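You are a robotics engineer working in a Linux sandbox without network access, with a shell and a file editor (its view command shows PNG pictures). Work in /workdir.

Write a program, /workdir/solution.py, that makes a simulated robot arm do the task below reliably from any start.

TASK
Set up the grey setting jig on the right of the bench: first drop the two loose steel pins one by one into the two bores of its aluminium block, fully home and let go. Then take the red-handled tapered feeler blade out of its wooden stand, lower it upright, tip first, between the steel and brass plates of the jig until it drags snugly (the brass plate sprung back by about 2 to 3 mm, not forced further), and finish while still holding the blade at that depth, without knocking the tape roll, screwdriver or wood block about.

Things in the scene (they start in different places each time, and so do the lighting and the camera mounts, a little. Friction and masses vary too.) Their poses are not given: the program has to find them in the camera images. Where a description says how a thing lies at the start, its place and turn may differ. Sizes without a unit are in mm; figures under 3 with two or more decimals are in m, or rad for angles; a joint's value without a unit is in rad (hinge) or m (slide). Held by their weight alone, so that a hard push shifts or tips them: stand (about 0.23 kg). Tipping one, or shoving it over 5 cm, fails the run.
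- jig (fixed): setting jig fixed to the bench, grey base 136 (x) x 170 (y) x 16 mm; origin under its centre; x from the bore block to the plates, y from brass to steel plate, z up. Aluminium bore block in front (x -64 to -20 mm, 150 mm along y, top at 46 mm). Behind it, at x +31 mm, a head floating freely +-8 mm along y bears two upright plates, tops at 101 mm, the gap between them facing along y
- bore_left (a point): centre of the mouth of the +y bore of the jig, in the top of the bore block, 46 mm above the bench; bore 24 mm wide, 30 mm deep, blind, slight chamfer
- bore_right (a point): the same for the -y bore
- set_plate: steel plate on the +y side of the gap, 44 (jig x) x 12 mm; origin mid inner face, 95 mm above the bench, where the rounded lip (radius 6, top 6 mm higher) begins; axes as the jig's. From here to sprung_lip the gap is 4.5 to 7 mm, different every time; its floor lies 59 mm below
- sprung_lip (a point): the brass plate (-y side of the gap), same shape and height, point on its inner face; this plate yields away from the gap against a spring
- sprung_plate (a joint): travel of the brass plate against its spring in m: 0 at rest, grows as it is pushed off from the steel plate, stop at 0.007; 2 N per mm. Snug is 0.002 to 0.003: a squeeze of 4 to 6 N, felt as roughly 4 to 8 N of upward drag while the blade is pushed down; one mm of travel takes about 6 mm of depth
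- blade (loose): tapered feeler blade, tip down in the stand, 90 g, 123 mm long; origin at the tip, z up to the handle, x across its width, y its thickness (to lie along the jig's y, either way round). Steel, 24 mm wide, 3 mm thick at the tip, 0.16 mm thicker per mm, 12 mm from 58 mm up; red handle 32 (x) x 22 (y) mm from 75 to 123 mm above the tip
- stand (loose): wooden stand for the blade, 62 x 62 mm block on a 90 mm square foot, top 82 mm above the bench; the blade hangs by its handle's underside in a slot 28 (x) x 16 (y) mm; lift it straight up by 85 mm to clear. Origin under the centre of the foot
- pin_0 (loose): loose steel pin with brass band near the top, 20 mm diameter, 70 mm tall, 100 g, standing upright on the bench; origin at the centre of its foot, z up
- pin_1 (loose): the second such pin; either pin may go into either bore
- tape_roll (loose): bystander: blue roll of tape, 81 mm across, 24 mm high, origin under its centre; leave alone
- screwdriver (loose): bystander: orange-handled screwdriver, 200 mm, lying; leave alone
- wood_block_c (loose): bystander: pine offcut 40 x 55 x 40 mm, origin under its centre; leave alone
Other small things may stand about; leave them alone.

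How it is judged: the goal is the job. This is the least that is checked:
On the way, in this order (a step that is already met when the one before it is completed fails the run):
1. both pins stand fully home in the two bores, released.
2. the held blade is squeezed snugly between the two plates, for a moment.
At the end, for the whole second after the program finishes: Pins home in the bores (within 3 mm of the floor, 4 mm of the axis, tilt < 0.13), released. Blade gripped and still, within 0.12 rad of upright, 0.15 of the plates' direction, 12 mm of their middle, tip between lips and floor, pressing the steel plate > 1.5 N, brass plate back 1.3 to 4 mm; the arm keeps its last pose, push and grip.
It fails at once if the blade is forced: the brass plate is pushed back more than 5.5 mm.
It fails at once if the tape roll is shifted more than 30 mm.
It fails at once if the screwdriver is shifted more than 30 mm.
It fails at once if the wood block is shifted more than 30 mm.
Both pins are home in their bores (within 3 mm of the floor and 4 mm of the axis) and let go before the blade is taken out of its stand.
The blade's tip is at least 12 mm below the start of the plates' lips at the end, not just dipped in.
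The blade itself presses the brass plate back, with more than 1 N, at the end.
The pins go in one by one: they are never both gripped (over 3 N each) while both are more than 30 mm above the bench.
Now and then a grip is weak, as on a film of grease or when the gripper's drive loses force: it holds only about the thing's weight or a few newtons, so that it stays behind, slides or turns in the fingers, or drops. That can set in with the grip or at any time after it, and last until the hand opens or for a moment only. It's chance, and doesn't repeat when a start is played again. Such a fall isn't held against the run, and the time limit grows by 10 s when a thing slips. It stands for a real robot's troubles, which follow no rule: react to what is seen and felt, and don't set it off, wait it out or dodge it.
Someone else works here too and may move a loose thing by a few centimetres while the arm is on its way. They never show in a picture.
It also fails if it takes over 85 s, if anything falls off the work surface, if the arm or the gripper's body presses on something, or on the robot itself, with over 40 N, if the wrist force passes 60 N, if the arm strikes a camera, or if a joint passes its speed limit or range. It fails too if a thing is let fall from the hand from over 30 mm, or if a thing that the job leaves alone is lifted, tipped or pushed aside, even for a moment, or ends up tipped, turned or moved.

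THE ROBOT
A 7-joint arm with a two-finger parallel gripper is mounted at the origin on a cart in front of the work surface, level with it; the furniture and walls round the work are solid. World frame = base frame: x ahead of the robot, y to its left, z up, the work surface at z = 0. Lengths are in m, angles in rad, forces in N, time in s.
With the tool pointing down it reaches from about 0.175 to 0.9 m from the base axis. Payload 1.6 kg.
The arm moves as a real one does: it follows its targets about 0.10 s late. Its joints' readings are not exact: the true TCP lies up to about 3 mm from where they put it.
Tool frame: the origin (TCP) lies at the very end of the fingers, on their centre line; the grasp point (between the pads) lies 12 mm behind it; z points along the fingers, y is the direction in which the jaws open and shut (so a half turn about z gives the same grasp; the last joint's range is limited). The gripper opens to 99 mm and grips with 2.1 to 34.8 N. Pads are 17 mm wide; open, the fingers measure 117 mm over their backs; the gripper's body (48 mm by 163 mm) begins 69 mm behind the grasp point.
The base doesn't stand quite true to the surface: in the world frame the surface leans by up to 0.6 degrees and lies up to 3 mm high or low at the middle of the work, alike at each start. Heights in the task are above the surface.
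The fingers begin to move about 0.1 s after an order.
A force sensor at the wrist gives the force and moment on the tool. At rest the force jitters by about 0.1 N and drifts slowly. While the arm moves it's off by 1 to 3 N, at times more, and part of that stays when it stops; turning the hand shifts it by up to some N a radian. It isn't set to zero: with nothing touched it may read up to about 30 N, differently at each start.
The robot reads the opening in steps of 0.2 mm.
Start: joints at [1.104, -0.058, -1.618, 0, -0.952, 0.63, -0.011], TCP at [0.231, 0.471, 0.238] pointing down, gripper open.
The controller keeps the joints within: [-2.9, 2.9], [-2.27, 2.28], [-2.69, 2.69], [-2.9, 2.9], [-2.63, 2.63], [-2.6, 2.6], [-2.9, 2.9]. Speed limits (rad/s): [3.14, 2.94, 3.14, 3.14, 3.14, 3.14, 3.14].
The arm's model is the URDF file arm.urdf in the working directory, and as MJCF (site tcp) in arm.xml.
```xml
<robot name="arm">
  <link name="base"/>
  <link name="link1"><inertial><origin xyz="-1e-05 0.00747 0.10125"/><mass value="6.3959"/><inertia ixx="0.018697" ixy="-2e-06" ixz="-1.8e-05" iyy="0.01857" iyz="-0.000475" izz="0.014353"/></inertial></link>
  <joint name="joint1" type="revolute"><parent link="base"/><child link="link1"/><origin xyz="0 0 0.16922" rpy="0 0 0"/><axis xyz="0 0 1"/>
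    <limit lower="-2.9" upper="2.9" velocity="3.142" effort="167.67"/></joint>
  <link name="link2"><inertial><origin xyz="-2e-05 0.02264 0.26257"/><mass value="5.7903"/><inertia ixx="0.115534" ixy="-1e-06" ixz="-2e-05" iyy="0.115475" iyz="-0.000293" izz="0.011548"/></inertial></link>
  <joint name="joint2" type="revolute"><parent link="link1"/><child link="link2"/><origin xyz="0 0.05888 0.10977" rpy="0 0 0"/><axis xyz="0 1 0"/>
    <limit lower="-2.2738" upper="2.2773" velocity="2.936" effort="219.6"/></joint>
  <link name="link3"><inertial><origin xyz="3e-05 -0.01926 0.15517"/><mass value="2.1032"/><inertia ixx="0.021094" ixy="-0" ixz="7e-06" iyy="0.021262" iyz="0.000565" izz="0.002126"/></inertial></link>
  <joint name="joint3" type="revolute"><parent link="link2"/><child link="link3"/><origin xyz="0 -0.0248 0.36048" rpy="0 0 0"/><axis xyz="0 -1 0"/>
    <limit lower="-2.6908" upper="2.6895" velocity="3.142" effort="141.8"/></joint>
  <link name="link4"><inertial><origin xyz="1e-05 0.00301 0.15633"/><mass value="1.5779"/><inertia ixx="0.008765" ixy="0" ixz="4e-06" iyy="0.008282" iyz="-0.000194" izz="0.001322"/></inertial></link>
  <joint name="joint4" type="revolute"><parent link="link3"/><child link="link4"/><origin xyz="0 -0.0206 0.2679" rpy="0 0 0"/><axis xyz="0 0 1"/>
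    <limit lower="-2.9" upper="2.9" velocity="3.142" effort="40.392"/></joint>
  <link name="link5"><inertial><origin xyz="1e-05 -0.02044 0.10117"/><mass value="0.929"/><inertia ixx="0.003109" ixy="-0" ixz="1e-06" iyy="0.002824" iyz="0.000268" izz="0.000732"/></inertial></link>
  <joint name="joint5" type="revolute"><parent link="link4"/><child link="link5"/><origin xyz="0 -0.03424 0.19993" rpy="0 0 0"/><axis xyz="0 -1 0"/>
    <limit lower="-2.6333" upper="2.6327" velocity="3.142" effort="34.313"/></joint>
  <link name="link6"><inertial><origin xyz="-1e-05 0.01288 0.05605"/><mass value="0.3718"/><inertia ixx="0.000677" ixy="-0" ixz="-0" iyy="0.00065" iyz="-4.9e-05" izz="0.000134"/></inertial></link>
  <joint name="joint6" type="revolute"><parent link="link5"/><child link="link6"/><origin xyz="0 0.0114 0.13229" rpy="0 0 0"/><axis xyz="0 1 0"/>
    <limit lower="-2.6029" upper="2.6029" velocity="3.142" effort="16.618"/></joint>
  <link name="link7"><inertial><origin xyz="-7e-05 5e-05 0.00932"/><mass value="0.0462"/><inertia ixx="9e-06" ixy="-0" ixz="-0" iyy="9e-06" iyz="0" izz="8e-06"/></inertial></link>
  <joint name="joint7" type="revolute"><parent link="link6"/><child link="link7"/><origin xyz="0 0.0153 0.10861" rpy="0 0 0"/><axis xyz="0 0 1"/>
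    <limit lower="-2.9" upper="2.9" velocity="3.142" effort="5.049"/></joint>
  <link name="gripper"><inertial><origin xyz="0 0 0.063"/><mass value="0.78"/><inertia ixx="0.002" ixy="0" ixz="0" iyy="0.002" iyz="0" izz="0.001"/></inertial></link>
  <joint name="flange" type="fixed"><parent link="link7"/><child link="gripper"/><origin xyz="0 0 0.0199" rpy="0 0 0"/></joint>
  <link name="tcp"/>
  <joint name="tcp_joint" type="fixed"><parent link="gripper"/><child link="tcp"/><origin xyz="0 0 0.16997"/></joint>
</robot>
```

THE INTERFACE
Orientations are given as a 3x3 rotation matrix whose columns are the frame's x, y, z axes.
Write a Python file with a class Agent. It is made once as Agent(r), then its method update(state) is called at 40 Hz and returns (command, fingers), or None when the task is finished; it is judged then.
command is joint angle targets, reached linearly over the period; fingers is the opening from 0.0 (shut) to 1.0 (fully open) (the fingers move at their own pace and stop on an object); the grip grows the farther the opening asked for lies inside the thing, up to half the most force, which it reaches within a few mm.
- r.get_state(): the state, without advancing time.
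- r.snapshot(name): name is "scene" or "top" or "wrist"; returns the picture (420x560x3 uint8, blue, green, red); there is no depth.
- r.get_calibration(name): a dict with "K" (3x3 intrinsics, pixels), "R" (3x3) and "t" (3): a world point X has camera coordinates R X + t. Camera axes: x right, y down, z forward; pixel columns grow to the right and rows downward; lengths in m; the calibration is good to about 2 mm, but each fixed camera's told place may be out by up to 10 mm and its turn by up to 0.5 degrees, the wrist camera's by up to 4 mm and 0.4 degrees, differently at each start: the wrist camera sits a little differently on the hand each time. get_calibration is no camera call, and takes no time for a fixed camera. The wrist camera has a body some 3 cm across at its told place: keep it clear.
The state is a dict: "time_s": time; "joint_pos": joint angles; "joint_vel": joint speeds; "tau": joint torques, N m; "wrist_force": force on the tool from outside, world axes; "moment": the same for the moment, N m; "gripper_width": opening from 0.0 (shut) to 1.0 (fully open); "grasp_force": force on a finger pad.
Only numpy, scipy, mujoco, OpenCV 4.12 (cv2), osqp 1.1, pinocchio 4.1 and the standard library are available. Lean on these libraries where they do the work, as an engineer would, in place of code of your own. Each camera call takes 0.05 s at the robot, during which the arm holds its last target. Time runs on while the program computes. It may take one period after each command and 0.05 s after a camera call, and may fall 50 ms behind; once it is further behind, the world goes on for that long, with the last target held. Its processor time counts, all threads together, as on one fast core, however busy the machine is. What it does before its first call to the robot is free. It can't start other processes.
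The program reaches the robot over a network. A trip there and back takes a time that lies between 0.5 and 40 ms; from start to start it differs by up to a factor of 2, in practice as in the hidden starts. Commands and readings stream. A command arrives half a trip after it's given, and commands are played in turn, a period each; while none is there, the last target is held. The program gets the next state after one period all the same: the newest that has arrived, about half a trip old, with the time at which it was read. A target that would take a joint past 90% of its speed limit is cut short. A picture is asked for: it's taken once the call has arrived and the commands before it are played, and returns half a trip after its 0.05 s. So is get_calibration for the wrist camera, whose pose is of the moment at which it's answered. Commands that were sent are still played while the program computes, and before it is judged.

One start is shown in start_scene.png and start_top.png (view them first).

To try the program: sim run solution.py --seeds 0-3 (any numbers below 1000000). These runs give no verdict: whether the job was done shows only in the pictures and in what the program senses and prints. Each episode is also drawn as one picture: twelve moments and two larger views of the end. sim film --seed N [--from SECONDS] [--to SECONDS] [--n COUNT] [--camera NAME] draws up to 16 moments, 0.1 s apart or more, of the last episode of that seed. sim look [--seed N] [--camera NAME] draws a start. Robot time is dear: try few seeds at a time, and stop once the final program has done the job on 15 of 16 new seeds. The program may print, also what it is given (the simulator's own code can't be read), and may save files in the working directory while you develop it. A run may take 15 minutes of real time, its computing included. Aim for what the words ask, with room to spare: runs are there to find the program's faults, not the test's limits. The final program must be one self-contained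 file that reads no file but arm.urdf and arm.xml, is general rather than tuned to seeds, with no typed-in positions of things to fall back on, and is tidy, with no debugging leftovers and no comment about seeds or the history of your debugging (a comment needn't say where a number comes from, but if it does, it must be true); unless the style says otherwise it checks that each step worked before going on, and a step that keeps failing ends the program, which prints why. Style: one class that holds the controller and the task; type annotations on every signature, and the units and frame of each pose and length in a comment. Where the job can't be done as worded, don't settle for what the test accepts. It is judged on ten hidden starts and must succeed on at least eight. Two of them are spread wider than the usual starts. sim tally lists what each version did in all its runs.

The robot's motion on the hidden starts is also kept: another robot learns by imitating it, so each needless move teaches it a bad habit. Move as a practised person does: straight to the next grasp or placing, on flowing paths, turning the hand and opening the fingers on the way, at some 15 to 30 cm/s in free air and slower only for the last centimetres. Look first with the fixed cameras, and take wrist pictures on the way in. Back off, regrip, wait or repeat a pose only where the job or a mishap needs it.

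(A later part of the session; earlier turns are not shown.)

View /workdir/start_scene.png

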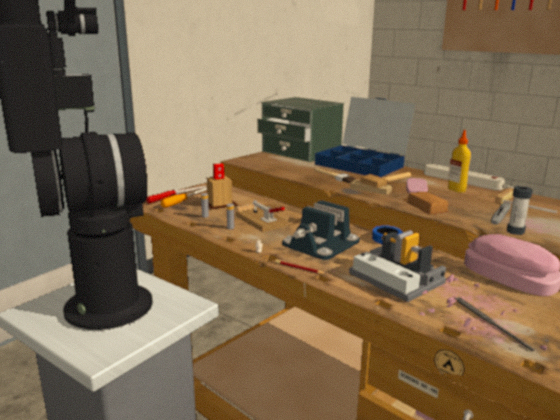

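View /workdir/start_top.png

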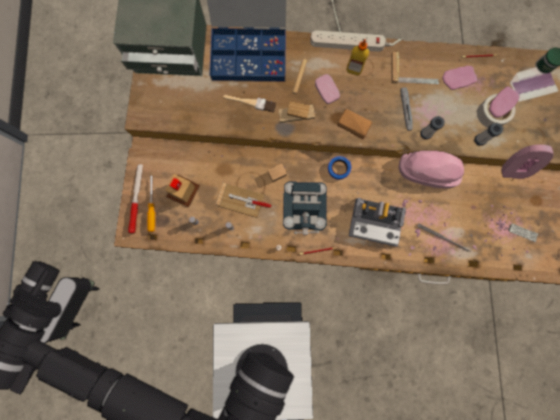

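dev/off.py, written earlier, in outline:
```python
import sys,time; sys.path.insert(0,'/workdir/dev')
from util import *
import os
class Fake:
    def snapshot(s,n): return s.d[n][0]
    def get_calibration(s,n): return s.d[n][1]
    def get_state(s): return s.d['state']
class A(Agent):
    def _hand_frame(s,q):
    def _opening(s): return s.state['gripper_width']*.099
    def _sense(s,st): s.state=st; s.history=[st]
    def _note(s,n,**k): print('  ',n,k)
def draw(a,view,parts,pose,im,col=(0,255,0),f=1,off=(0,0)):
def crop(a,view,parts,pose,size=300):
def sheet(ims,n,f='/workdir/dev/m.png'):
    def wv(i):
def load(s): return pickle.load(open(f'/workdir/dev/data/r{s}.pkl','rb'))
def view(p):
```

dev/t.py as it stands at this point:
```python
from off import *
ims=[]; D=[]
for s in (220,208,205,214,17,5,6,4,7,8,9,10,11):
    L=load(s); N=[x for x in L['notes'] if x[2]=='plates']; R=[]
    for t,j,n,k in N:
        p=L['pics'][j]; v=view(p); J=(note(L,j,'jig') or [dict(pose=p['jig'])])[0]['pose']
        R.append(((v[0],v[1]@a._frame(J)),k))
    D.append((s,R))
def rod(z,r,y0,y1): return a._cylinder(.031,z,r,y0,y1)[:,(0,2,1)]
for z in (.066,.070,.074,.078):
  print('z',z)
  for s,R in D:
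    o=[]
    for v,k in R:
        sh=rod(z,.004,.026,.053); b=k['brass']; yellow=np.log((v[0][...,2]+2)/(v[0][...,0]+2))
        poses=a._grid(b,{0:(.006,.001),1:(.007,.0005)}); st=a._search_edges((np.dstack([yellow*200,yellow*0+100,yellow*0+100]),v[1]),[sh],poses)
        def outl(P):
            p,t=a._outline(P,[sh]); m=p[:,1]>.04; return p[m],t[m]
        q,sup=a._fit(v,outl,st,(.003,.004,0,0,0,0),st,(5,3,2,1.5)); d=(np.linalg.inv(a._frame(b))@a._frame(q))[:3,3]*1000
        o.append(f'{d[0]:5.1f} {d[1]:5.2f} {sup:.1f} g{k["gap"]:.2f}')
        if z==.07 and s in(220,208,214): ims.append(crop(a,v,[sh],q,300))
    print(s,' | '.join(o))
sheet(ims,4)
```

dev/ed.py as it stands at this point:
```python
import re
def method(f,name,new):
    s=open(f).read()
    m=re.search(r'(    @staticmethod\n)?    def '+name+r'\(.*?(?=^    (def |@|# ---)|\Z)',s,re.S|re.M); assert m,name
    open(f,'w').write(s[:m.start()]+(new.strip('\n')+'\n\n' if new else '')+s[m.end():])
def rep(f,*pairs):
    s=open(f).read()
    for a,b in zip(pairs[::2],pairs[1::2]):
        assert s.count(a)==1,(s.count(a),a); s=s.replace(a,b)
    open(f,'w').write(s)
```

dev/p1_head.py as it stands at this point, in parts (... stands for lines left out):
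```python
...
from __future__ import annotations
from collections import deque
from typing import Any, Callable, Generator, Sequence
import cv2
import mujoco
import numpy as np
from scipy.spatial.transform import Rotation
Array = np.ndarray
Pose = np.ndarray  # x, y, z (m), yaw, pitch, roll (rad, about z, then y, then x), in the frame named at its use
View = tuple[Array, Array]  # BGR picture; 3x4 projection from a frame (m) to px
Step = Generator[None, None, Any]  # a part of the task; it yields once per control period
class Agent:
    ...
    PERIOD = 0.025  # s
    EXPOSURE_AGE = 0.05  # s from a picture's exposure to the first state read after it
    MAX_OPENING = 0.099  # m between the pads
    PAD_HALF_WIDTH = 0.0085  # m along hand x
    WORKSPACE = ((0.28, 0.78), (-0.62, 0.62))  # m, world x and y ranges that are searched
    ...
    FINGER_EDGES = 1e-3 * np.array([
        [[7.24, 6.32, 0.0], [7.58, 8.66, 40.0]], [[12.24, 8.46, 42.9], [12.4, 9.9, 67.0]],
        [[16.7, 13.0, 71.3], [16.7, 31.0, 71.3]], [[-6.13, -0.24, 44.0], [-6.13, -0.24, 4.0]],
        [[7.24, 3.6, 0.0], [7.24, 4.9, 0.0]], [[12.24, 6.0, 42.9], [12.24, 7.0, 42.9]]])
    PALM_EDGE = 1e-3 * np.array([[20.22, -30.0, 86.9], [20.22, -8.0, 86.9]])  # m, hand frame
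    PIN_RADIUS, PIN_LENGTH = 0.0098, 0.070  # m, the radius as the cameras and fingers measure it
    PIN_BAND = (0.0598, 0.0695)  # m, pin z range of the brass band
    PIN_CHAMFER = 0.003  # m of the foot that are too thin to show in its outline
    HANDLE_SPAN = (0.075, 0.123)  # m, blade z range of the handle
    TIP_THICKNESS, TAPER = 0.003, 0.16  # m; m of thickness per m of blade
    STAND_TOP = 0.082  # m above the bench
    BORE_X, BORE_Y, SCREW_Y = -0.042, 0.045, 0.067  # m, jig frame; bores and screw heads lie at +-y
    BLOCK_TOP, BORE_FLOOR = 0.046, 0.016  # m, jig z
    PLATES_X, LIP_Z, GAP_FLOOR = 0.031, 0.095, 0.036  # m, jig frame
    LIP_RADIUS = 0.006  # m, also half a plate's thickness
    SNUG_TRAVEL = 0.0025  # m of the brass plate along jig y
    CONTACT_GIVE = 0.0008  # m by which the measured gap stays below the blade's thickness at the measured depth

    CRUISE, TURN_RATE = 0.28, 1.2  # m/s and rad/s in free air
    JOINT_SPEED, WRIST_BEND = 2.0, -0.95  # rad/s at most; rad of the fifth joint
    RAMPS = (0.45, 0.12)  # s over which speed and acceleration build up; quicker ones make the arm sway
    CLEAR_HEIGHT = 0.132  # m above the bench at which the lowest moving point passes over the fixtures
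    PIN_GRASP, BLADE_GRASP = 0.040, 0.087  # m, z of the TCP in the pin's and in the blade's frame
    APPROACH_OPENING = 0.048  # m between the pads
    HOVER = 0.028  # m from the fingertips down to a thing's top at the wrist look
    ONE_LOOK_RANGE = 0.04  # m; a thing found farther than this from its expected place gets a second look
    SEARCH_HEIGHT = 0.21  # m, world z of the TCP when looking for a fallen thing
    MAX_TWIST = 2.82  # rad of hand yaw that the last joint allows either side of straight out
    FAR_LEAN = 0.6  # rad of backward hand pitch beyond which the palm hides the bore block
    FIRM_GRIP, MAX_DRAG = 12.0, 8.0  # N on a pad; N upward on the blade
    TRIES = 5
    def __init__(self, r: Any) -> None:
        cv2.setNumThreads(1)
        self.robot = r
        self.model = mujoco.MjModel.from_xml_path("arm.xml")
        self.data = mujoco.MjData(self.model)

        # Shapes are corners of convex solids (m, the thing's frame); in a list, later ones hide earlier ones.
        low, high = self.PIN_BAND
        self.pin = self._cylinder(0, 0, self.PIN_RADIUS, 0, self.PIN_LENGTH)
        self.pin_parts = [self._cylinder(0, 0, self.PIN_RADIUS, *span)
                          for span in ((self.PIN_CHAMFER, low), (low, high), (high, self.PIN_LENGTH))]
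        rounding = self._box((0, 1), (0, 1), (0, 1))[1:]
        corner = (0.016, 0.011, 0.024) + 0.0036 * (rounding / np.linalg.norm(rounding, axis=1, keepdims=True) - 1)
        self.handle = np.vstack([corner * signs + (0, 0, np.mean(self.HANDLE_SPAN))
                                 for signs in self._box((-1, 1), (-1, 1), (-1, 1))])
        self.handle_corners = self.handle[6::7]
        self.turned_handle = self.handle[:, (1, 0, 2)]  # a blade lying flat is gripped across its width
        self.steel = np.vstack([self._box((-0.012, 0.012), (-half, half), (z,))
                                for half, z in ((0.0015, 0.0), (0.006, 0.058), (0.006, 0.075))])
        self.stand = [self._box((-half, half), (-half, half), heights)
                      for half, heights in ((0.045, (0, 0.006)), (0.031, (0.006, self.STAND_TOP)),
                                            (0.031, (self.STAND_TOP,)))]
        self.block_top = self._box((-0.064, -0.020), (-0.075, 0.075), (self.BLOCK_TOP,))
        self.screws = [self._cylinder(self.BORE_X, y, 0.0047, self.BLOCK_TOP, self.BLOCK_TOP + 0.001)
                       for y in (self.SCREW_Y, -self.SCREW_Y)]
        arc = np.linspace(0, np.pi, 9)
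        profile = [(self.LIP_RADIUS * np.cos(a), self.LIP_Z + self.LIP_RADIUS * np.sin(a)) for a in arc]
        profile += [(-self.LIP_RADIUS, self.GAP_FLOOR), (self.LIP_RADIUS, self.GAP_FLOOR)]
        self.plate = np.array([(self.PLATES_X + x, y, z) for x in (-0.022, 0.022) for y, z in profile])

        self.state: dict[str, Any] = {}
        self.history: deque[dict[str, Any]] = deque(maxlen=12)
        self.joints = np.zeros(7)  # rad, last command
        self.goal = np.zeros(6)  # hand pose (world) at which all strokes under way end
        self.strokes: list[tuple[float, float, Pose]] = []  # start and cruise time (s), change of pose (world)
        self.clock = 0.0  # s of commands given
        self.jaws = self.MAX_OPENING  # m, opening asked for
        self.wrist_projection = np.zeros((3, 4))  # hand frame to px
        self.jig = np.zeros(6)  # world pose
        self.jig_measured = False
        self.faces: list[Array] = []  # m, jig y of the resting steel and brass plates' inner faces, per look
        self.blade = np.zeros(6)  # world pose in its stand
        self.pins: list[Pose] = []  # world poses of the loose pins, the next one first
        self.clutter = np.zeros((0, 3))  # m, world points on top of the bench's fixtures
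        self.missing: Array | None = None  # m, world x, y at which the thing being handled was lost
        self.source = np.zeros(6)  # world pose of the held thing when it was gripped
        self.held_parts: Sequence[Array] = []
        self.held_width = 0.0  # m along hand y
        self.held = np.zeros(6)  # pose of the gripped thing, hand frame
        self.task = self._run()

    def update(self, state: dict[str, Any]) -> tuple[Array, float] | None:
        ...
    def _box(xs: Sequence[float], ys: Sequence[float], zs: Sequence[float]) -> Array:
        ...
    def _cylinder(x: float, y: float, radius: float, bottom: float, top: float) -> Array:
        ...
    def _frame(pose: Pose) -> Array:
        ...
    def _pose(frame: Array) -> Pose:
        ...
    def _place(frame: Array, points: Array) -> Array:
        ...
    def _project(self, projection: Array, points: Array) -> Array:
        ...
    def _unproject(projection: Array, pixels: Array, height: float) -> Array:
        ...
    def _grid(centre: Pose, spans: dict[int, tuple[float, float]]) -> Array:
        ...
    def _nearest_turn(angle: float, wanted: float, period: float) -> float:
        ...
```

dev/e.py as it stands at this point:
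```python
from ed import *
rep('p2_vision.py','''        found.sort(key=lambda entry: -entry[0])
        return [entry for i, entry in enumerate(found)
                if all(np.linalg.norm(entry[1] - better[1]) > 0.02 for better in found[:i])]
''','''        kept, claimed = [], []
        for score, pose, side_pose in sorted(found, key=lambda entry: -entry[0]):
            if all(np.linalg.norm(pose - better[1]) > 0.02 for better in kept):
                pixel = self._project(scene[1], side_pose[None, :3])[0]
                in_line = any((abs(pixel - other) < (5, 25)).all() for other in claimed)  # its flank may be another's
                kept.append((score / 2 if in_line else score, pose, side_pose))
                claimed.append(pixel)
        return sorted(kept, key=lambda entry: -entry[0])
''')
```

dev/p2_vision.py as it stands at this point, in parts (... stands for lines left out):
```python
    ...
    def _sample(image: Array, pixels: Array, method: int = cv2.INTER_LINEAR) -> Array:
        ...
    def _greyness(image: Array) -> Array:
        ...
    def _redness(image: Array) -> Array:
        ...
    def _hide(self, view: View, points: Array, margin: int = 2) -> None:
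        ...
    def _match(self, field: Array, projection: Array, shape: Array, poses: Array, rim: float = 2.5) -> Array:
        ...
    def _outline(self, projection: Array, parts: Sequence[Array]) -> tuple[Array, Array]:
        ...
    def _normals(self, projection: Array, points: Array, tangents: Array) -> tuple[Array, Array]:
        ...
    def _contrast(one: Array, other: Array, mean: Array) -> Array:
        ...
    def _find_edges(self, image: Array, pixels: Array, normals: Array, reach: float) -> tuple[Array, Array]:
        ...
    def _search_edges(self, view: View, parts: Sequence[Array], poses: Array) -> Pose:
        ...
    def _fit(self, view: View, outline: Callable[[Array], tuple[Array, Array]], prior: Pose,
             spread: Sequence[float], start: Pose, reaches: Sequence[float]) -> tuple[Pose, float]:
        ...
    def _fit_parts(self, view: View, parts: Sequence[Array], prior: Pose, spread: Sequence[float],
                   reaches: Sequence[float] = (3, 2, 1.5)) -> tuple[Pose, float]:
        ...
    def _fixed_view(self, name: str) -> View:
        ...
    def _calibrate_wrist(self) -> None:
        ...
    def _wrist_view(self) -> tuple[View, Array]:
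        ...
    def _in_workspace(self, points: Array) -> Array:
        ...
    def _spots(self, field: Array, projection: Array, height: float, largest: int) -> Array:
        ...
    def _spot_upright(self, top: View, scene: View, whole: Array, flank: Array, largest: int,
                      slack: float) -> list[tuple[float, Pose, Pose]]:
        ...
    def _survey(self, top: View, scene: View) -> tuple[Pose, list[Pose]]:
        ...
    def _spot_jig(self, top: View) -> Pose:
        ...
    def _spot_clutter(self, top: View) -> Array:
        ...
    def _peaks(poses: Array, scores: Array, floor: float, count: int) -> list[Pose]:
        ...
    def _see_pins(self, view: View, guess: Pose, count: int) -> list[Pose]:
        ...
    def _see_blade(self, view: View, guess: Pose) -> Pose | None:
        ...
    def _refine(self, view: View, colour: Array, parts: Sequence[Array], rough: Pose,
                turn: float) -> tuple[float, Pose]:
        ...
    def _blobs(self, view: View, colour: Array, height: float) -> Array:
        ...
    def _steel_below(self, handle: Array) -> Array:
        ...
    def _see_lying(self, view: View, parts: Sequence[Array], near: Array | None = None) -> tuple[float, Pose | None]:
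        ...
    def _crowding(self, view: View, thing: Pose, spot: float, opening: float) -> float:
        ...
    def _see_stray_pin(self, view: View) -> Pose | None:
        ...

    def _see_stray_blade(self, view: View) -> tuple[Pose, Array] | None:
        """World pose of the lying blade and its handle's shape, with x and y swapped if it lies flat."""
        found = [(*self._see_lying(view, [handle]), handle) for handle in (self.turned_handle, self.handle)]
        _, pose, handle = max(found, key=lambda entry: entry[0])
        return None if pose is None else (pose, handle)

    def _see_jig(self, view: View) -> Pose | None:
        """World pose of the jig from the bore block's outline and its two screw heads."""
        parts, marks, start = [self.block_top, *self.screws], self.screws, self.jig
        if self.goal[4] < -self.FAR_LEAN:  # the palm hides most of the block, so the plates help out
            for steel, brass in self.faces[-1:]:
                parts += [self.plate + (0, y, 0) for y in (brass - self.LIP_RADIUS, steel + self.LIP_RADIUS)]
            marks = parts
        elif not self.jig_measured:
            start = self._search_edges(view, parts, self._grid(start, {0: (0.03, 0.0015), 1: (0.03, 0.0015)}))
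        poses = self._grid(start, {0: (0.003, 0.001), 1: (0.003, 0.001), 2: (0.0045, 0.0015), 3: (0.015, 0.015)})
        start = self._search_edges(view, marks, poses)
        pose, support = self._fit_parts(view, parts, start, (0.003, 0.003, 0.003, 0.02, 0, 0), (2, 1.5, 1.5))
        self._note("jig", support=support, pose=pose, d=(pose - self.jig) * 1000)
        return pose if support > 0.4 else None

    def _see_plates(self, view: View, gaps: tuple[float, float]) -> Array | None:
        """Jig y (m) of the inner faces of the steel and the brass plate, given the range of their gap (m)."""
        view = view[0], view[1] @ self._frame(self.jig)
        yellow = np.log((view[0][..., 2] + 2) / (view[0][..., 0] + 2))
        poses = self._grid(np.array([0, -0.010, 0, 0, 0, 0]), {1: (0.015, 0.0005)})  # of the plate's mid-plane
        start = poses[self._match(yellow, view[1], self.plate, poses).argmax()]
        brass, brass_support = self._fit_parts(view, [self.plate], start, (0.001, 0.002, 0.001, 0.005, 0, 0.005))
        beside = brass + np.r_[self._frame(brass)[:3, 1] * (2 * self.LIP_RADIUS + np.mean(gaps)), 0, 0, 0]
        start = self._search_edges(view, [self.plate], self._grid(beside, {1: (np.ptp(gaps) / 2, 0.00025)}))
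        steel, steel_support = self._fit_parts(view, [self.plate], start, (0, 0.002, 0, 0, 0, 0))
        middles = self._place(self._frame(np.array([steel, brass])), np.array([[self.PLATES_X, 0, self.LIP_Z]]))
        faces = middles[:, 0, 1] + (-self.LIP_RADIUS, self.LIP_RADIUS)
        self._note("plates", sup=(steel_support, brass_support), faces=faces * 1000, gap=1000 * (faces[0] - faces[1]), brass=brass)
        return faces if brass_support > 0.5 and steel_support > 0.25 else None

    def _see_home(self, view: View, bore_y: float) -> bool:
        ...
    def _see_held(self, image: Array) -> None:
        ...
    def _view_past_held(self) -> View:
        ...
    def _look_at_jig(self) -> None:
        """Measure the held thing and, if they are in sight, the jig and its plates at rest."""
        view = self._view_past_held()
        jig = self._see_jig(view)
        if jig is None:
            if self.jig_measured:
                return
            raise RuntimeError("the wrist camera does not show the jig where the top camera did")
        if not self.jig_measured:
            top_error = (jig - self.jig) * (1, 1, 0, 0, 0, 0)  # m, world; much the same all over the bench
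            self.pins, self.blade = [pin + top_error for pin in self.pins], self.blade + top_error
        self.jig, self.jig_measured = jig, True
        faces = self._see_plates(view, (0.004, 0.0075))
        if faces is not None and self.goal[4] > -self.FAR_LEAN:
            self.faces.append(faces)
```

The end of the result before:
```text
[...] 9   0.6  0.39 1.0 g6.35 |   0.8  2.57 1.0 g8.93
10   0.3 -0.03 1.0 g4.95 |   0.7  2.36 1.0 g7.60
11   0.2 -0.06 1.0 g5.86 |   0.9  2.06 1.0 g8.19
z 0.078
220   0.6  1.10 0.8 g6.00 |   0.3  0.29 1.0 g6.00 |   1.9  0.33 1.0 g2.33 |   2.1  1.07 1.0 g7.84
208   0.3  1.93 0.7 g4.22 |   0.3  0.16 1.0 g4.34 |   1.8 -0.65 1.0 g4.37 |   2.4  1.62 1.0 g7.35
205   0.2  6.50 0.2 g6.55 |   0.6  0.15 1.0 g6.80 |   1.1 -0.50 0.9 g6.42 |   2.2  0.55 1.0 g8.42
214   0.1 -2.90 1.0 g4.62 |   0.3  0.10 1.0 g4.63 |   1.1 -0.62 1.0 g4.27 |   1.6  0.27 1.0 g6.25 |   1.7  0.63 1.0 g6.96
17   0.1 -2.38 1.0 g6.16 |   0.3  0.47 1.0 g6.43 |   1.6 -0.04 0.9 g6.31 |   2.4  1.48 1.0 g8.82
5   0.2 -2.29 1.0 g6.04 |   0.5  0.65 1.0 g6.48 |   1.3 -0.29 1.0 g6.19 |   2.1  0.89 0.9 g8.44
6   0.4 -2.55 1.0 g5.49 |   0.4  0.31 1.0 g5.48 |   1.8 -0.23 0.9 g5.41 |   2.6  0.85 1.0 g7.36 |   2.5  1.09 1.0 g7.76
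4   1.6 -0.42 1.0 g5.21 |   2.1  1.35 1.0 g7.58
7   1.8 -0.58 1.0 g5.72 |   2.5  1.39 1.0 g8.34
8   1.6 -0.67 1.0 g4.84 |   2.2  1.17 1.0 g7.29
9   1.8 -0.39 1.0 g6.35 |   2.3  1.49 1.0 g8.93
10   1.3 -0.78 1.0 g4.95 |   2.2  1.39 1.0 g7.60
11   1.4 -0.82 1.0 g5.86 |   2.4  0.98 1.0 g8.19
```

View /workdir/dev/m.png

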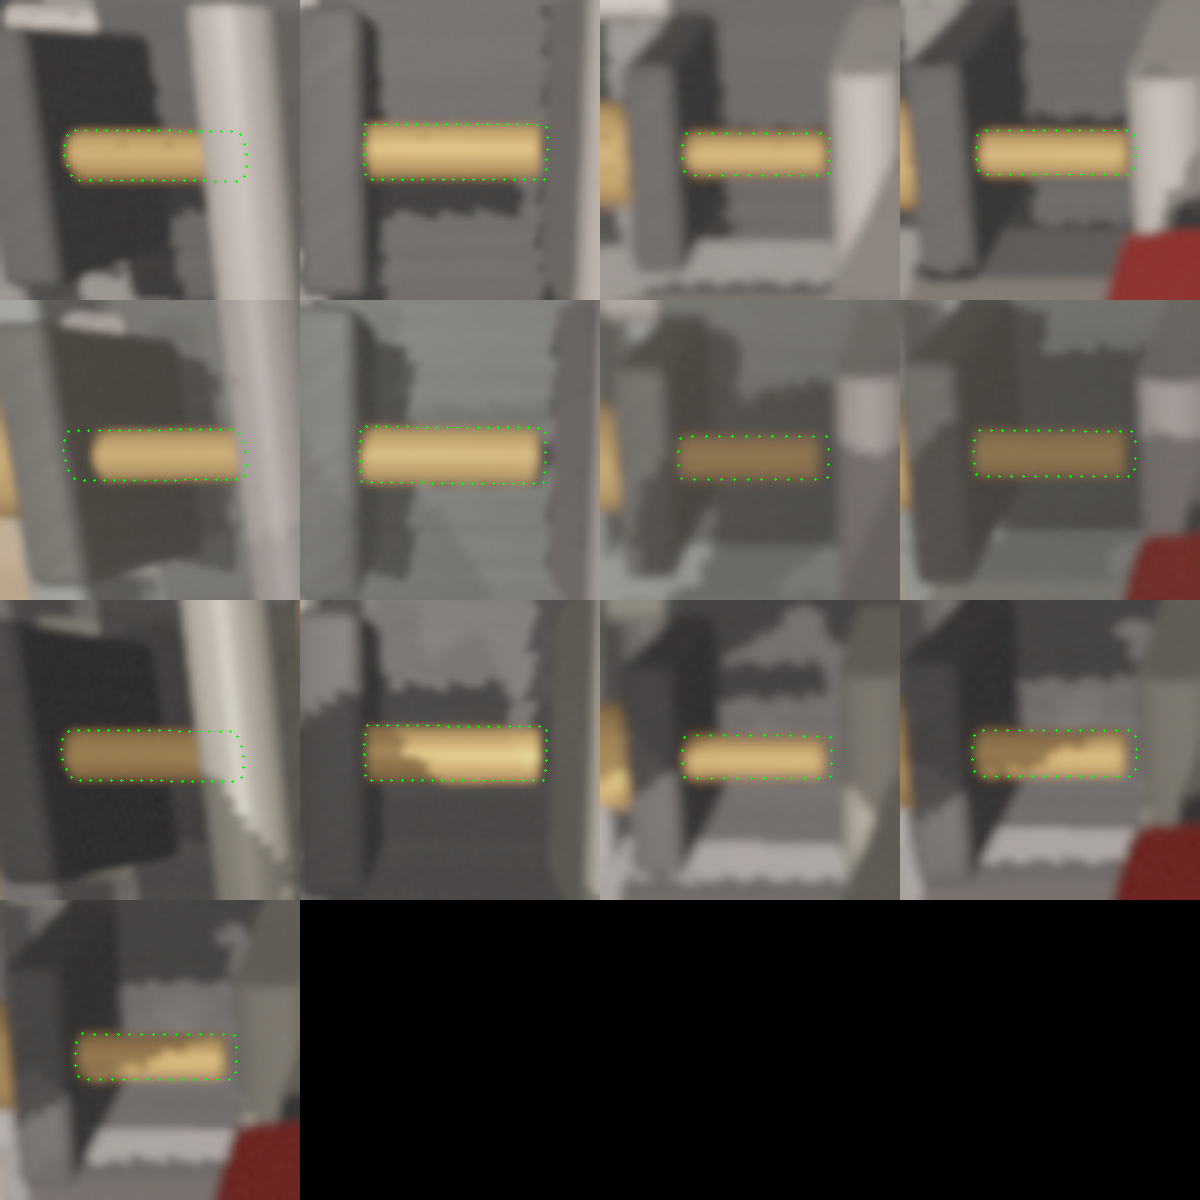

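```bash
cd /workdir; cat > dev/t.py <<'EOF'
from off import *
D=[]
for s in (220,208,205,214,17,5,6,4,7,8,9,10,11,13,14):
    L=load(s); N=[x for x in L['notes'] if x[2]=='plates']; R=[]
    for t,j,n,k in N:
        p=L['pics'][j]; v=view(p); J=(note(L,j,'jig') or [dict(pose=p['jig'])])[0]['pose']
        H=note(L,j,'held')[0]['pose']; tip=(np.linalg.inv(a._frame(J))@p['hand']@a._frame(H))[2,3]
        R.append(((v[0],v[1]@a._frame(J)),k,95-tip*1000))
    D.append((s,R))
for z,fix in ((.072,0),(.072,1),(.074,1),(.076,1)):
  print('z',z,fix)
  for s,R in D:
    o=[]
    for v,k,dep in R:
        b=k['brass']
        if fix: b=np.array([0,k['faces'][1]/1000-.006,0,0,0,0])
        ys=np.arange(.046,.062,.0001); pts=a._box(.031+np.linspace(-.002,.002,5),ys,(z,))
        c=a._sample(v[0],a._project(v[1]@a._frame(b),pts).reshape(5,-1,2),cv2.INTER_CUBIC).mean(0); y=c[:,2]-c[:,0]
        g=y[:-10]-y[10:]; w=(g-g.max()/2).clip(0); e=np.average(ys[5:-5],weights=w)*1000-53
        o.append(f'{e:5.2f} g{k["gap"]:.2f}'+(f' th{3+.16*dep:.2f}' if dep>0 else ''))
    print(s,' | '.join(o))
EOF
python3 dev/t.py
```

```text
z 0.072 0
220  2.10 g6.00 th3.63 |  0.85 g6.00 th8.52 |  2.08 g2.33 |  3.46 g7.84 th7.34
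208  2.10 g4.22 th3.55 |  0.75 g4.34 th7.46 |  1.01 g4.37 |  3.96 g7.35 th7.65
205  2.23 g6.55 th3.72 |  0.89 g6.80 th7.37 |  1.22 g6.42 |  3.07 g8.42 th9.45
214  1.87 g4.62 th3.61 |  0.68 g4.63 th7.47 |  1.03 g4.27 |  2.56 g6.25 th7.40 |  3.02 g6.96 th7.90
17  2.34 g6.16 th3.70 |  1.18 g6.43 th7.45 |  1.65 g6.31 |  4.00 g8.82 th9.49
5  2.34 g6.04 th3.71 |  1.24 g6.48 th7.54 |  1.22 g6.19 |  3.27 g8.44 th9.12
6  2.26 g5.49 th3.69 |  0.85 g5.48 th7.57 |  1.23 g5.41 |  3.16 g7.36 th8.33 |  3.49 g7.76 th8.74
4  1.18 g5.21 |  3.66 g7.58 th7.97
7  0.99 g5.72 |  3.83 g8.34 th8.36
8  1.01 g4.84 |  3.55 g7.29 th7.62
9  1.36 g6.35 |  3.92 g8.93 th9.15
10  1.07 g4.95 |  3.76 g7.60 th7.73
11  0.68 g5.86 |  3.27 g8.19 th8.64
13  2.64 g6.83 |  1.44 g6.43 |  1.12 g6.91 |  3.41 g9.25 th9.84
14  2.73 g4.41 |  3.29 g4.61 |  1.46 g4.55 |  0.97 g3.96 |  3.06 g6.31 th7.25 |  3.40 g6.86 th7.73
z 0.072 1
220  2.10 g6.00 th3.63 |  0.84 g6.00 th8.52 |  2.08 g2.33 |  3.47 g7.84 th7.34
208  1.96 g4.22 th3.55 |  0.67 g4.34 th7.46 |  0.97 g4.37 |  3.92 g7.35 th7.65
205  2.22 g6.55 th3.72 |  0.89 g6.80 th7.37 |  1.14 g6.42 |  3.02 g8.42 th9.45
214  1.90 g4.62 th3.61 |  0.66 g4.63 th7.47 |  0.86 g4.27 |  2.48 g6.25 th7.40 |  2.91 g6.96 th7.90
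17  2.26 g6.16 th3.70 |  1.18 g6.43 th7.45 |  1.62 g6.31 |  3.97 g8.82 th9.49
5  2.39 g6.04 th3.71 |  1.24 g6.48 th7.54 |  1.19 g6.19 |  3.20 g8.44 th9.12
6  2.16 g5.49 th3.69 |  0.85 g5.48 th7.57 |  1.18 g5.41 |  3.08 g7.36 th8.33 |  3.41 g7.76 th8.74
4  1.11 g5.21 |  3.63 g7.58 th7.97
7  0.97 g5.72 |  3.83 g8.34 th8.36
8  0.99 g4.84 |  3.49 g7.29 th7.62
9  1.31 g6.35 |  3.89 g8.93 th9.15
10  1.04 g4.95 |  3.73 g7.60 th7.73
11  0.64 g5.86 |  3.22 g8.19 th8.64
13  2.54 g6.83 |  1.43 g6.43 |  1.11 g6.91 |  3.36 g9.25 th9.84
14  2.34 g4.41 |  2.85 g4.61 |  1.46 g4.55 |  0.92 g3.96 |  2.98 g6.31 th7.25 |  3.28 g6.86 th7.73
z 0.074 1
220  1.18 g6.00 th3.63 |  0.71 g6.00 th8.52 |  1.70 g2.33 |  3.00 g7.84 th7.34
208  1.00 g4.22 th3.55 |  0.55 g4.34 th7.46 |  0.63 g4.37 |  3.46 g7.35 th7.65
205  1.22 g6.55 th3.72 |  0.72 g6.80 th7.37 |  0.82 g6.42 |  2.58 g8.42 th9.45
214  0.88 g4.62 th3.61 |  0.53 g4.63 th7.47 |  0.58 g4.27 |  2.07 g6.25 th7.40 |  2.49 g6.96 th7.90
17  1.30 g6.16 th3.70 |  1.00 g6.43 th7.45 |  1.27 g6.31 |  3.50 g8.82 th9.49
5  1.44 g6.04 th3.71 |  1.11 g6.48 th7.54 |  0.84 g6.19 |  2.79 g8.44 th9.12
6  1.14 g5.49 th3.69 |  0.72 g5.48 th7.57 |  0.86 g5.41 |  2.66 g7.36 th8.33 |  2.98 g7.76 th8.74
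4  0.80 g5.21 |  3.19 g7.58 th7.97
7  0.65 g5.72 |  3.37 g8.34 th8.36
8  0.65 g4.84 |  3.06 g7.29 th7.62
9  0.97 g6.35 |  3.43 g8.93 th9.15
10  0.69 g4.95 |  3.30 g7.60 th7.73
11  0.33 g5.86 |  2.79 g8.19 th8.64
13  1.30 g6.83 |  0.96 g6.43 |  0.77 g6.91 |  2.94 g9.25 th9.84
14  1.00 g4.41 |  1.38 g4.61 |  0.85 g4.55 |  0.62 g3.96 |  2.60 g6.31 th7.25 |  2.92 g6.86 th7.73
z 0.076 1
220  0.26 g6.00 th3.63 |  0.59 g6.00 th8.52 |  1.26 g2.33 |  2.51 g7.84 th7.34
208  0.04 g4.22 th3.55 |  0.42 g4.34 th7.46 |  0.27 g4.37 |  2.98 g7.35 th7.65
205  0.22 g6.55 th3.72 |  0.55 g6.80 th7.37 |  0.50 g6.42 |  2.09 g8.42 th9.45
214 -0.13 g4.62 th3.61 |  0.39 g4.63 th7.47 |  0.29 g4.27 |  1.61 g6.25 th7.40 |  2.02 g6.96 th7.90
17  0.33 g6.16 th3.70 |  0.83 g6.43 th7.45 |  0.89 g6.31 |  2.98 g8.82 th9.49
5  0.48 g6.04 th3.71 |  0.98 g6.48 th7.54 |  0.48 g6.19 |  2.36 g8.44 th9.12
6  0.13 g5.49 th3.69 |  0.59 g5.48 th7.57 |  0.52 g5.41 |  2.20 g7.36 th8.33 |  2.52 g7.76 th8.74
4  0.46 g5.21 |  2.73 g7.58 th7.97
7  0.31 g5.72 |  2.84 g8.34 th8.36
8  0.29 g4.84 |  2.61 g7.29 th7.62
9  0.59 g6.35 |  2.93 g8.93 th9.15
10  0.31 g4.95 |  2.82 g7.60 th7.73
11 -0.00 g5.86 |  2.33 g8.19 th8.64
13  0.07 g6.83 |  0.50 g6.43 |  0.41 g6.91 |  2.50 g9.25 th9.84
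14 -0.33 g4.41 | -0.09 g4.61 |  0.25 g4.55 |  0.30 g3.96 |  2.19 g6.31 th7.25 |  2.51 g6.86 th7.73
```

```bash
cd /workdir; python3 - <<'EOF'
s=open('dev/t.py').read(); s=s[:s.index('for z,fix')]+'''
def edge(v,x,y,z,sign,half=.005):
    ys=y+sign*np.arange(-half,half,.0001); pts=a._box(x+np.linspace(-.002,.002,5),ys,(z,))
    c=a._sample(v[0],a._project(v[1],pts).reshape(5,-1,2),cv2.INTER_CUBIC).mean(0); y=c[:,2]-c[:,0]
    g=y[:-10]-y[10:]; w=(g-g.max()/2).clip(0); return np.average(ys[5:-5],weights=w)*1000,g.max()
for s,R in D:
    o=[]
    for v,k,dep in R[-3 if s in (214,6,14) else -2:]:
        f=k['faces'][1]/1000; r,g=edge(v,.031,f+.049,.075,1,.007); i,_=edge(v,.048,f,.095,1); e,_=edge(v,.048,f-.012,.095,-1); e2,_=edge(v,.031,f-.012,.095,-1)
        o.append(f'fit{r-f*1000-47:5.2f} mid{r-(i+e)/2-53:5.2f} out{r-e2-59:5.2f} w{i-e:.1f} {g:2.0f} g{k["gap"]:.2f}'+(f' th{3+.16*dep:.2f}' if dep>0 else ''))
    print(f'{s:3d}',' | '.join(o))
'''
open('dev/t.py','w').write(s)
EOF
python3 dev/t.py
```

```text
220 fit 1.48 mid 1.45 out 1.43 w12.0 37 g2.33 | fit 2.75 mid 2.68 out 2.85 w12.1 43 g7.84 th7.34
208 fit 0.45 mid 0.44 out 0.52 w12.5 18 g4.37 | fit 3.23 mid 3.18 out 3.14 w12.1 22 g7.35 th7.65
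205 fit 0.66 mid 0.72 out 0.60 w12.0 36 g6.42 | fit 2.34 mid 2.53 out 2.40 w11.7 42 g8.42 th9.45
214 fit 0.44 mid 0.60 out 0.28 w12.1 31 g4.27 | fit 1.85 mid 2.04 out 1.73 w11.8 26 g6.25 th7.40 | fit 2.27 mid 2.44 out 2.07 w12.0 27 g6.96 th7.90
 17 fit 1.08 mid 1.10 out 1.06 w12.3 40 g6.31 | fit 3.25 mid 3.20 out 3.34 w12.2 48 g8.82 th9.49
  5 fit 0.67 mid 0.82 out 0.33 w12.0 27 g6.19 | fit 2.58 mid 2.82 out 2.58 w12.2 34 g8.44 th9.12
  6 fit 0.69 mid 0.78 out 0.53 w11.7 32 g5.41 | fit 2.43 mid 2.61 out 2.72 w11.7 36 g7.36 th8.33 | fit 2.76 mid 2.92 out 2.94 w11.6 38 g7.76 th8.74
  4 fit 0.64 mid 0.86 out 0.54 w12.2 25 g5.21 | fit 2.97 mid 3.16 out 3.05 w11.8 31 g7.58 th7.97
  7 fit 0.48 mid 0.54 out 0.51 w12.0 24 g5.72 | fit 3.11 mid 3.23 out 3.18 w12.2 22 g8.34 th8.36
  8 fit 0.48 mid 0.49 out 0.40 w12.1 25 g4.84 | fit 2.84 mid 2.95 out 2.77 w11.8 27 g7.29 th7.62
  9 fit 0.78 mid 0.86 out 0.66 w11.7 28 g6.35 | fit 3.18 mid 3.33 out 3.16 w11.8 35 g8.93 th9.15
 10 fit 0.50 mid 0.79 out 0.39 w12.3 27 g4.95 | fit 3.05 mid 3.23 out 2.95 w11.9 31 g7.60 th7.73
 11 fit 0.16 mid 0.13 out 0.17 w12.3 25 g5.86 | fit 2.56 mid 2.52 out 2.61 w11.9 29 g8.19 th8.64
 13 fit 0.59 mid 0.72 out 0.62 w12.2 24 g6.91 | fit 2.73 mid 2.87 out 2.85 w12.1 30 g9.25 th9.84
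 14 fit 0.46 mid 0.40 out 0.41 w12.2 31 g3.96 | fit 2.40 mid 2.36 out 2.55 w11.7 36 g6.31 th7.25 | fit 2.72 mid 2.78 out 2.73 w11.7 34 g6.86 th7.73
```

```bash
cd /workdir; cat > dev/t.py <<'EOF'
from off import *
ims=[]
for s in (220,208,205,214,17,5,6,4,7,8,9,10,11):
    L=load(s); N=[x for x in L['notes'] if x[2]=='jig']
    print(s,' | '.join(f"{(k['pose'][:2]-N[0][3]['pose'][:2]).round(4)*1000} z{k['pose'][2]*1000:5.1f} s{k['support']:.2f} h{L['pics'][j]['hand'][2,3]:.3f}" for t,j,n,k in N))
    if s in (220,214,205):
        for t,j,n,k in N: ims.append(crop(a,view(L['pics'][j]),[a.block_top,*a.screws],k['pose'],640)[150:490])
sheet(ims,3)
EOF
python3 dev/t.py
```

View /workdir/dev/m.png

```text
220 [0. 0.] z -4.3 s0.93 h0.127 | [-0.1  0.7] z -3.3 s0.86 h0.104 | [-0.6  0.1] z -5.1 s0.69 h0.206
208 [0. 0.] z -3.9 s0.97 h0.129 | [0.4 0.6] z -3.3 s0.88 h0.105 | [0.4 0.3] z -3.1 s0.79 h0.206
205 [0. 0.] z -3.5 s0.98 h0.128 | [-0.1  0.9] z -3.7 s0.93 h0.104 | [1.3 0.6] z -1.8 s0.79 h0.206
214 [0. 0.] z -3.6 s0.96 h0.128 | [0.1 0.7] z -2.7 s0.87 h0.106 | [2.1 0.6] z -0.8 s0.86 h0.207
17 [0. 0.] z -4.0 s0.97 h0.127 | [0.4 0.7] z -3.1 s0.85 h0.105 | [ 1.3 -0. ] z -1.9 s0.80 h0.206
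5 [0. 0.] z -4.3 s0.99 h0.127 | [-0.   0.8] z -4.1 s0.85 h0.104 | [1.5 0.3] z -2.6 s0.79 h0.206
6 [0. 0.] z -3.3 s0.96 h0.128 | [0.1 0.7] z -2.5 s0.87 h0.105 | [0.8 0.1] z -2.1 s0.79 h0.208
4 [0. 0.] z -3.1 s0.97 h0.131 | [0.1 0.2] z -3.4 s0.94 h0.100 | [0.3 0.8] z -3.0 s0.85 h0.102 | [1.1 0.3] z -2.4 s0.83 h0.206 | [0.6 0.2] z -3.7 s0.85 h0.146
7 [0. 0.] z -4.0 s0.97 h0.131 | [0.  0.1] z -4.3 s0.95 h0.101 | [0.3 0.8] z -4.2 s0.83 h0.101 | [ 1.3 -0.2] z -1.8 s0.73 h0.204 | [0.5 0.3] z -3.5 s0.72 h0.144
8 [0. 0.] z -4.2 s0.98 h0.131 | [-0.   0.2] z -4.1 s0.95 h0.102 | [-0.1  0.6] z -3.8 s0.91 h0.102 | [1.3 0.2] z -2.3 s0.82 h0.206 | [0.9 0.5] z -3.2 s0.79 h0.149
9 [0. 0.] z -3.8 s0.94 h0.130 | [-0.1  0.1] z -4.1 s0.90 h0.100 | [0.  0.6] z -3.8 s0.85 h0.101 | [0.4 0.2] z -2.9 s0.79 h0.206 | [-0.   0.3] z -3.9 s0.84 h0.139
10 [0. 0.] z -4.2 s0.86 h0.131 | [0.1 0. ] z -4.3 s0.83 h0.100 | [0.3 0.7] z -3.7 s0.82 h0.101 | [1.6 0. ] z -2.4 s0.82 h0.206 | [1.2 0.2] z -3.5 s0.84 h0.148
11 [0. 0.] z -3.8 s0.98 h0.131 | [0.5 0.3] z -4.1 s0.92 h0.100 | [0.6 0.9] z -3.9 s0.86 h0.102 | [ 1.6 -0.1] z -1.9 s0.81 h0.206 | [0.8 0.1] z -3.1 s0.83 h0.143
```

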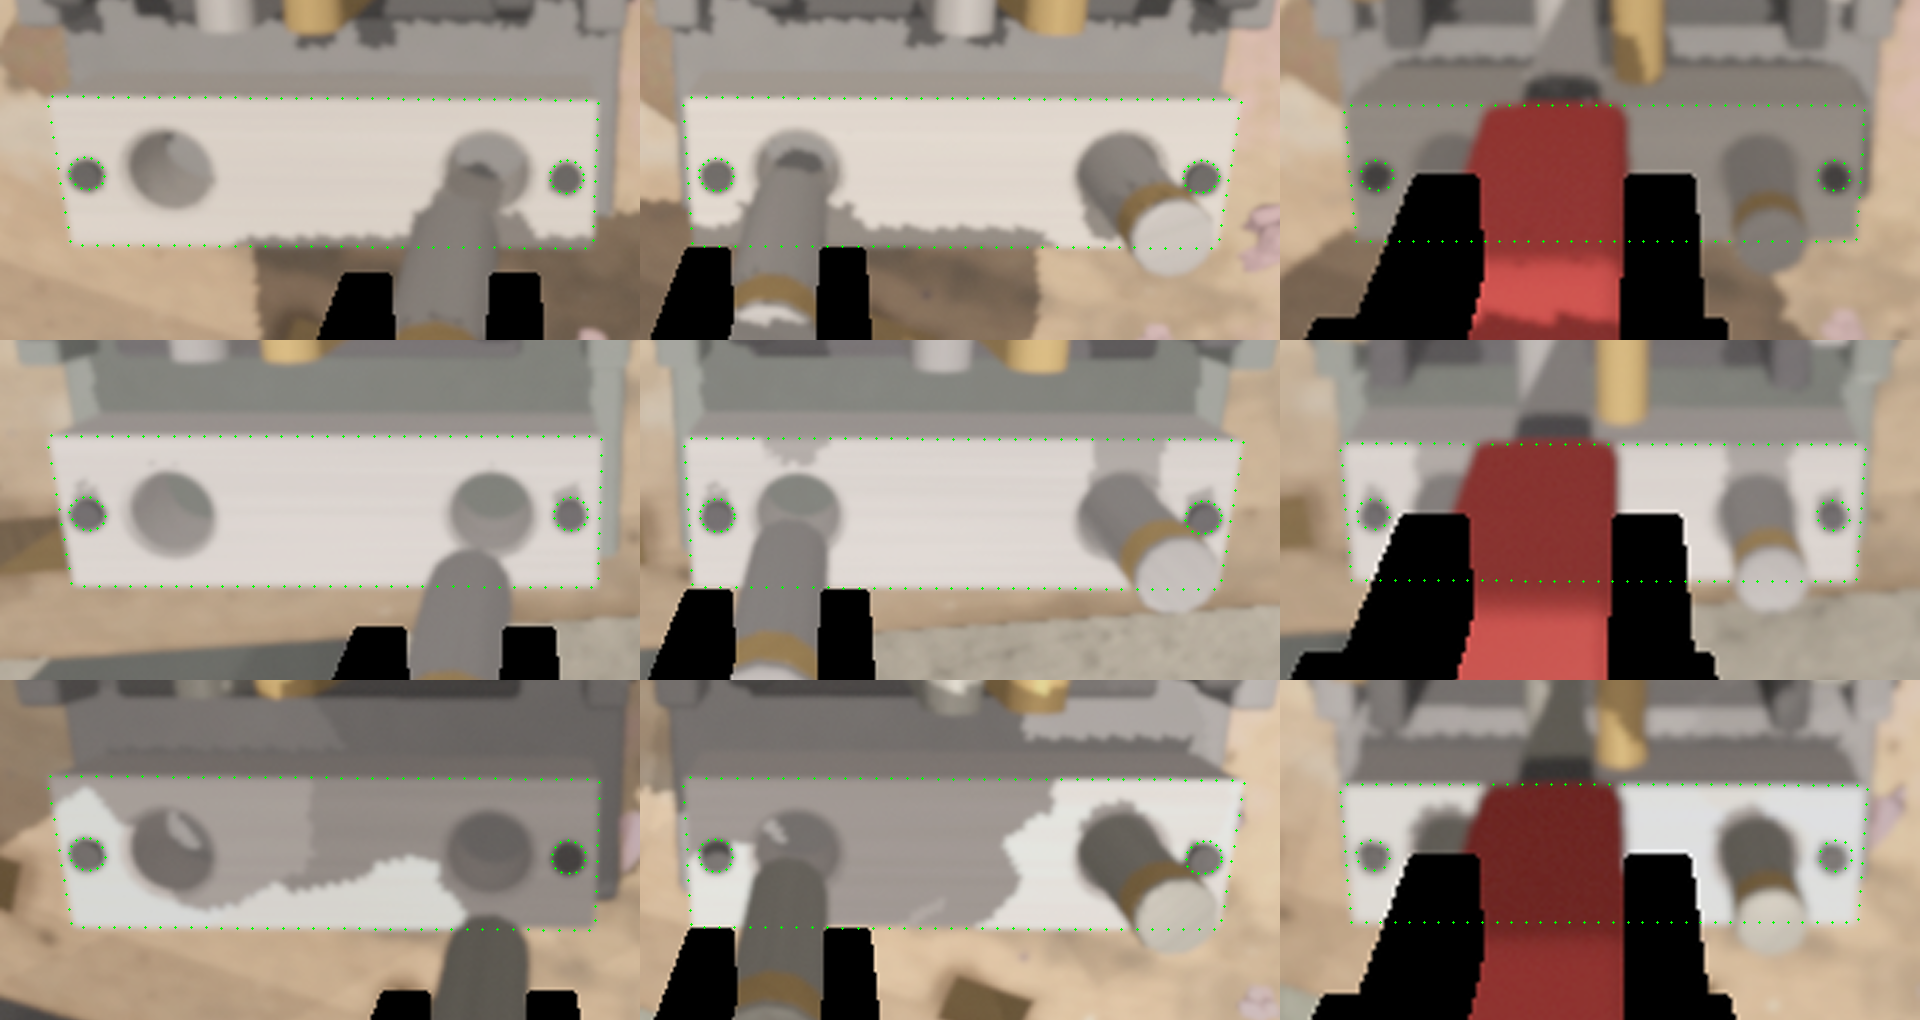

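```bash
cd /workdir/dev; grep -n "jig_measured\|self.faces" p*.py | cut -c1-60; cat > e.py <<'EOF'
from ed import *
rep('p1_head.py','''        self.jig_measured = False
''','''        self.jig_measured = False  # by the wrist camera
        self.jig_height = 0.0  # m, world z of the jig at the first wrist look, which is close and unobstructed
''','''    LIP_RADIUS = 0.006  # m, also half a plate's thickness
''','''    LIP_RADIUS = 0.006  # m, also half a plate's thickness
    GAPS = (0.004, 0.0075)  # m, range searched for the gap at rest
    ROD_REACH, ROD_TOP = 0.0477, 0.075  # m, jig y from the resting brass face to the brass rod's far end; its jig z
''')
method('p2_vision.py','_see_jig','''    def _see_jig(self, view: View) -> Pose | None:
        """World pose of the jig from the bore block's outline and its two screw heads."""
        parts, marks, start = [self.block_top, *self.screws], self.screws, self.jig.copy()
        rise = 0.003  # m, standard deviation of the height
        if self.goal[4] < -self.FAR_LEAN:  # the palm hides most of the block, so the plates help out
            for steel, brass in self.faces[-1:]:
                parts += [self.plate + (0, y, 0) for y in (brass - self.LIP_RADIUS, steel + self.LIP_RADIUS)]
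            marks = parts
        elif self.jig_measured:
            start[2], rise = self.jig_height, 0.0
        else:
            start = self._search_edges(view, parts, self._grid(start, {0: (0.03, 0.0015), 1: (0.03, 0.0015)}))
        poses = self._grid(start, {0: (0.003, 0.001), 1: (0.003, 0.001), 2: (1.5 * rise, 0.0015), 3: (0.015, 0.015)})
        start = self._search_edges(view, marks, poses)
        pose, support = self._fit_parts(view, parts, start, (0.003, 0.003, rise, 0.02, 0, 0), (2, 1.5, 1.5))
        self._note("jig", support=support, pose=pose, d=(pose - self.jig) * 1000)
        return pose if support > 0.4 else None
''')
rep('p2_vision.py','''self.blade + top_error
''','''self.blade + top_error
            self.jig_height = jig[2]
''','''steel, steel_support = self._fit_parts(view, [self.plate], start, (0, 0.002, 0, 0, 0, 0))''','''steel, steel_support = self._fit_parts(view, [self.plate], start, (0, 0.002, 0, 0, 0, 0), (1.5, 1.5))''')
EOF
python3 e.py; cat > t.py <<'EOF'
from off import *
a._note=lambda n,**k:None
def edge(v,x,y,z,sign,half=.005):
    ys=y+sign*np.arange(-half,half,.0001); pts=a._box(x+np.linspace(-.002,.002,5),ys,(z,))
    c=a._sample(v[0],a._project(v[1],pts).reshape(5,-1,2),cv2.INTER_CUBIC).mean(0); y=c[:,2]-c[:,0]
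    g=y[:-10]-y[10:]; w=(g-g.max()/2).clip(0); return np.average(ys[5:-5],weights=w)*1000,g.max()
for s in (220,208,205,214,17,5,6,4,7,8,9,10,11):
    L=load(s); J=[x for x in L['notes'] if x[2]=='jig']; I=sorted({x[1] for x in L['notes'] if x[2] in('jig','plates')})
    a.jig=J[0][3]['pose']; a.jig_height=a.jig[2]; a.jig_measured=True; o=[]; G=[]; P=[x[1] for x in L['notes'] if x[2]=='plates' and L['pics'][x[1]]['hand'][2,3]>.2][0]
    for j in I:
        p=L['pics'][j]; v=view(p); H=(note(L,j,'held') or [dict(pose=p['held'])])[0]['pose']
        for sh in ([a.pin] if j<P else [a.handle,a.steel]): a._hide(v,a._place(p['hand']@a._frame(H),sh),1)
        if j<=P: a.jig=a._see_jig(v)
        g=np.median(G)/1000 if G else 0; f=a._see_plates(v,a.GAPS if j<=P else (g-.0005,g+.005))
        if f is None: o.append('None'); continue
        r_=edge((v[0],v[1]@a._frame(a.jig)),.031,f[1]+.049,.075,1,.007)[0]-f[1]*1000-47.7
        if j<=P: G.append(np.ptp(f)*1000); o.append(f'g{G[-1]:.2f} r{r_:5.2f}')
        else: dep=95-1000*(np.linalg.inv(a._frame(a.jig))@p['hand']@a._frame(H))[2,3]; o.append(f'** th{3+.16*dep-g*1000:.2f} st{(np.ptp(f)-g)*1000:.2f} r{r_:.2f}')
    print(f'{s:3d}',' | '.join(o))
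EOF
cd ..; python3 dev/t.py
```

```text
p1_head.py:106:        self.jig_measured = False
p1_head.py:107:        self.faces: list[Array] = []  # m, ji
p2_vision.py:397:            for steel, brass in self.faces[
p2_vision.py:400:        elif not self.jig_measured:
p2_vision.py:462:            if self.jig_measured:
p2_vision.py:465:        if not self.jig_measured:
p2_vision.py:468:        self.jig, self.jig_measured = jig, 
p2_vision.py:471:            self.faces.append(faces)
p4_task.py:121:        yield from self._carry(over, entry + 
p4_task.py:157:        if not self.faces:
p4_task.py:165:            return self._hand_pose_for(self._
p4_task.py:170:            gap = np.median(np.ptp([*self.fac
p4_task.py:180:            depth = (np.ptp(self.faces[-1]) +
p4_task.py:181:            self.blade = np.r_[self._on_jig(s
220 g6.00 r 0.02 | g6.04 r 0.15 | g2.25 r 0.64 | ** th1.47 st1.76 r1.83
208 g4.22 r-0.18 | g4.38 r-0.07 | g4.40 r-0.13 | ** th3.16 st3.07 r2.72
205 g6.54 r 0.02 | g6.79 r-0.12 | g6.57 r 0.32 | ** th2.62 st1.99 r2.11
214 g4.62 r-0.32 | g4.67 r-0.04 | g4.51 r 0.32 | ** th2.32 st2.12 r1.89 | ** th2.82 st2.73 r2.34
 17 g6.16 r 0.12 | g6.50 r 0.44 | g6.38 r 0.81 | ** th2.77 st2.80 r3.14
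  5 g6.03 r 0.26 | g6.50 r 0.41 | g6.33 r 0.26 | ** th2.51 st2.31 r2.40
  6 g5.48 r-0.06 | g5.53 r 0.14 | g5.54 r 0.26 | ** th2.59 st2.03 r2.10 | ** th3.01 st2.37 r2.42
  4 g5.26 r-0.12 | g5.46 r-0.23 | g5.56 r 0.07 | g5.10 r 0.03 | ** th2.71 st2.02 r2.02
  7 g5.25 r 0.23 | g5.35 r 0.10 | g5.54 r 0.10 | g5.84 r 0.20 | ** th2.83 st2.92 r2.59
  8 g4.59 r-0.09 | g4.76 r 0.07 | g4.55 r-0.34 | g4.97 r 0.18 | ** th2.79 st2.66 r2.33
  9 g6.43 r-0.08 | g6.69 r-0.04 | g6.65 r 0.00 | g6.40 r 0.29 | ** th2.62 st2.36 r2.49
 10 g4.97 r 0.26 | g4.94 r 0.28 | g5.14 r 0.19 | g5.22 r 0.16 | ** th2.56 st2.56 r2.50
 11 g5.66 r-0.48 | g5.76 r-0.66 | g5.56 r-0.59 | g5.97 r-0.20 | ** th2.82 st2.56 r2.06
```

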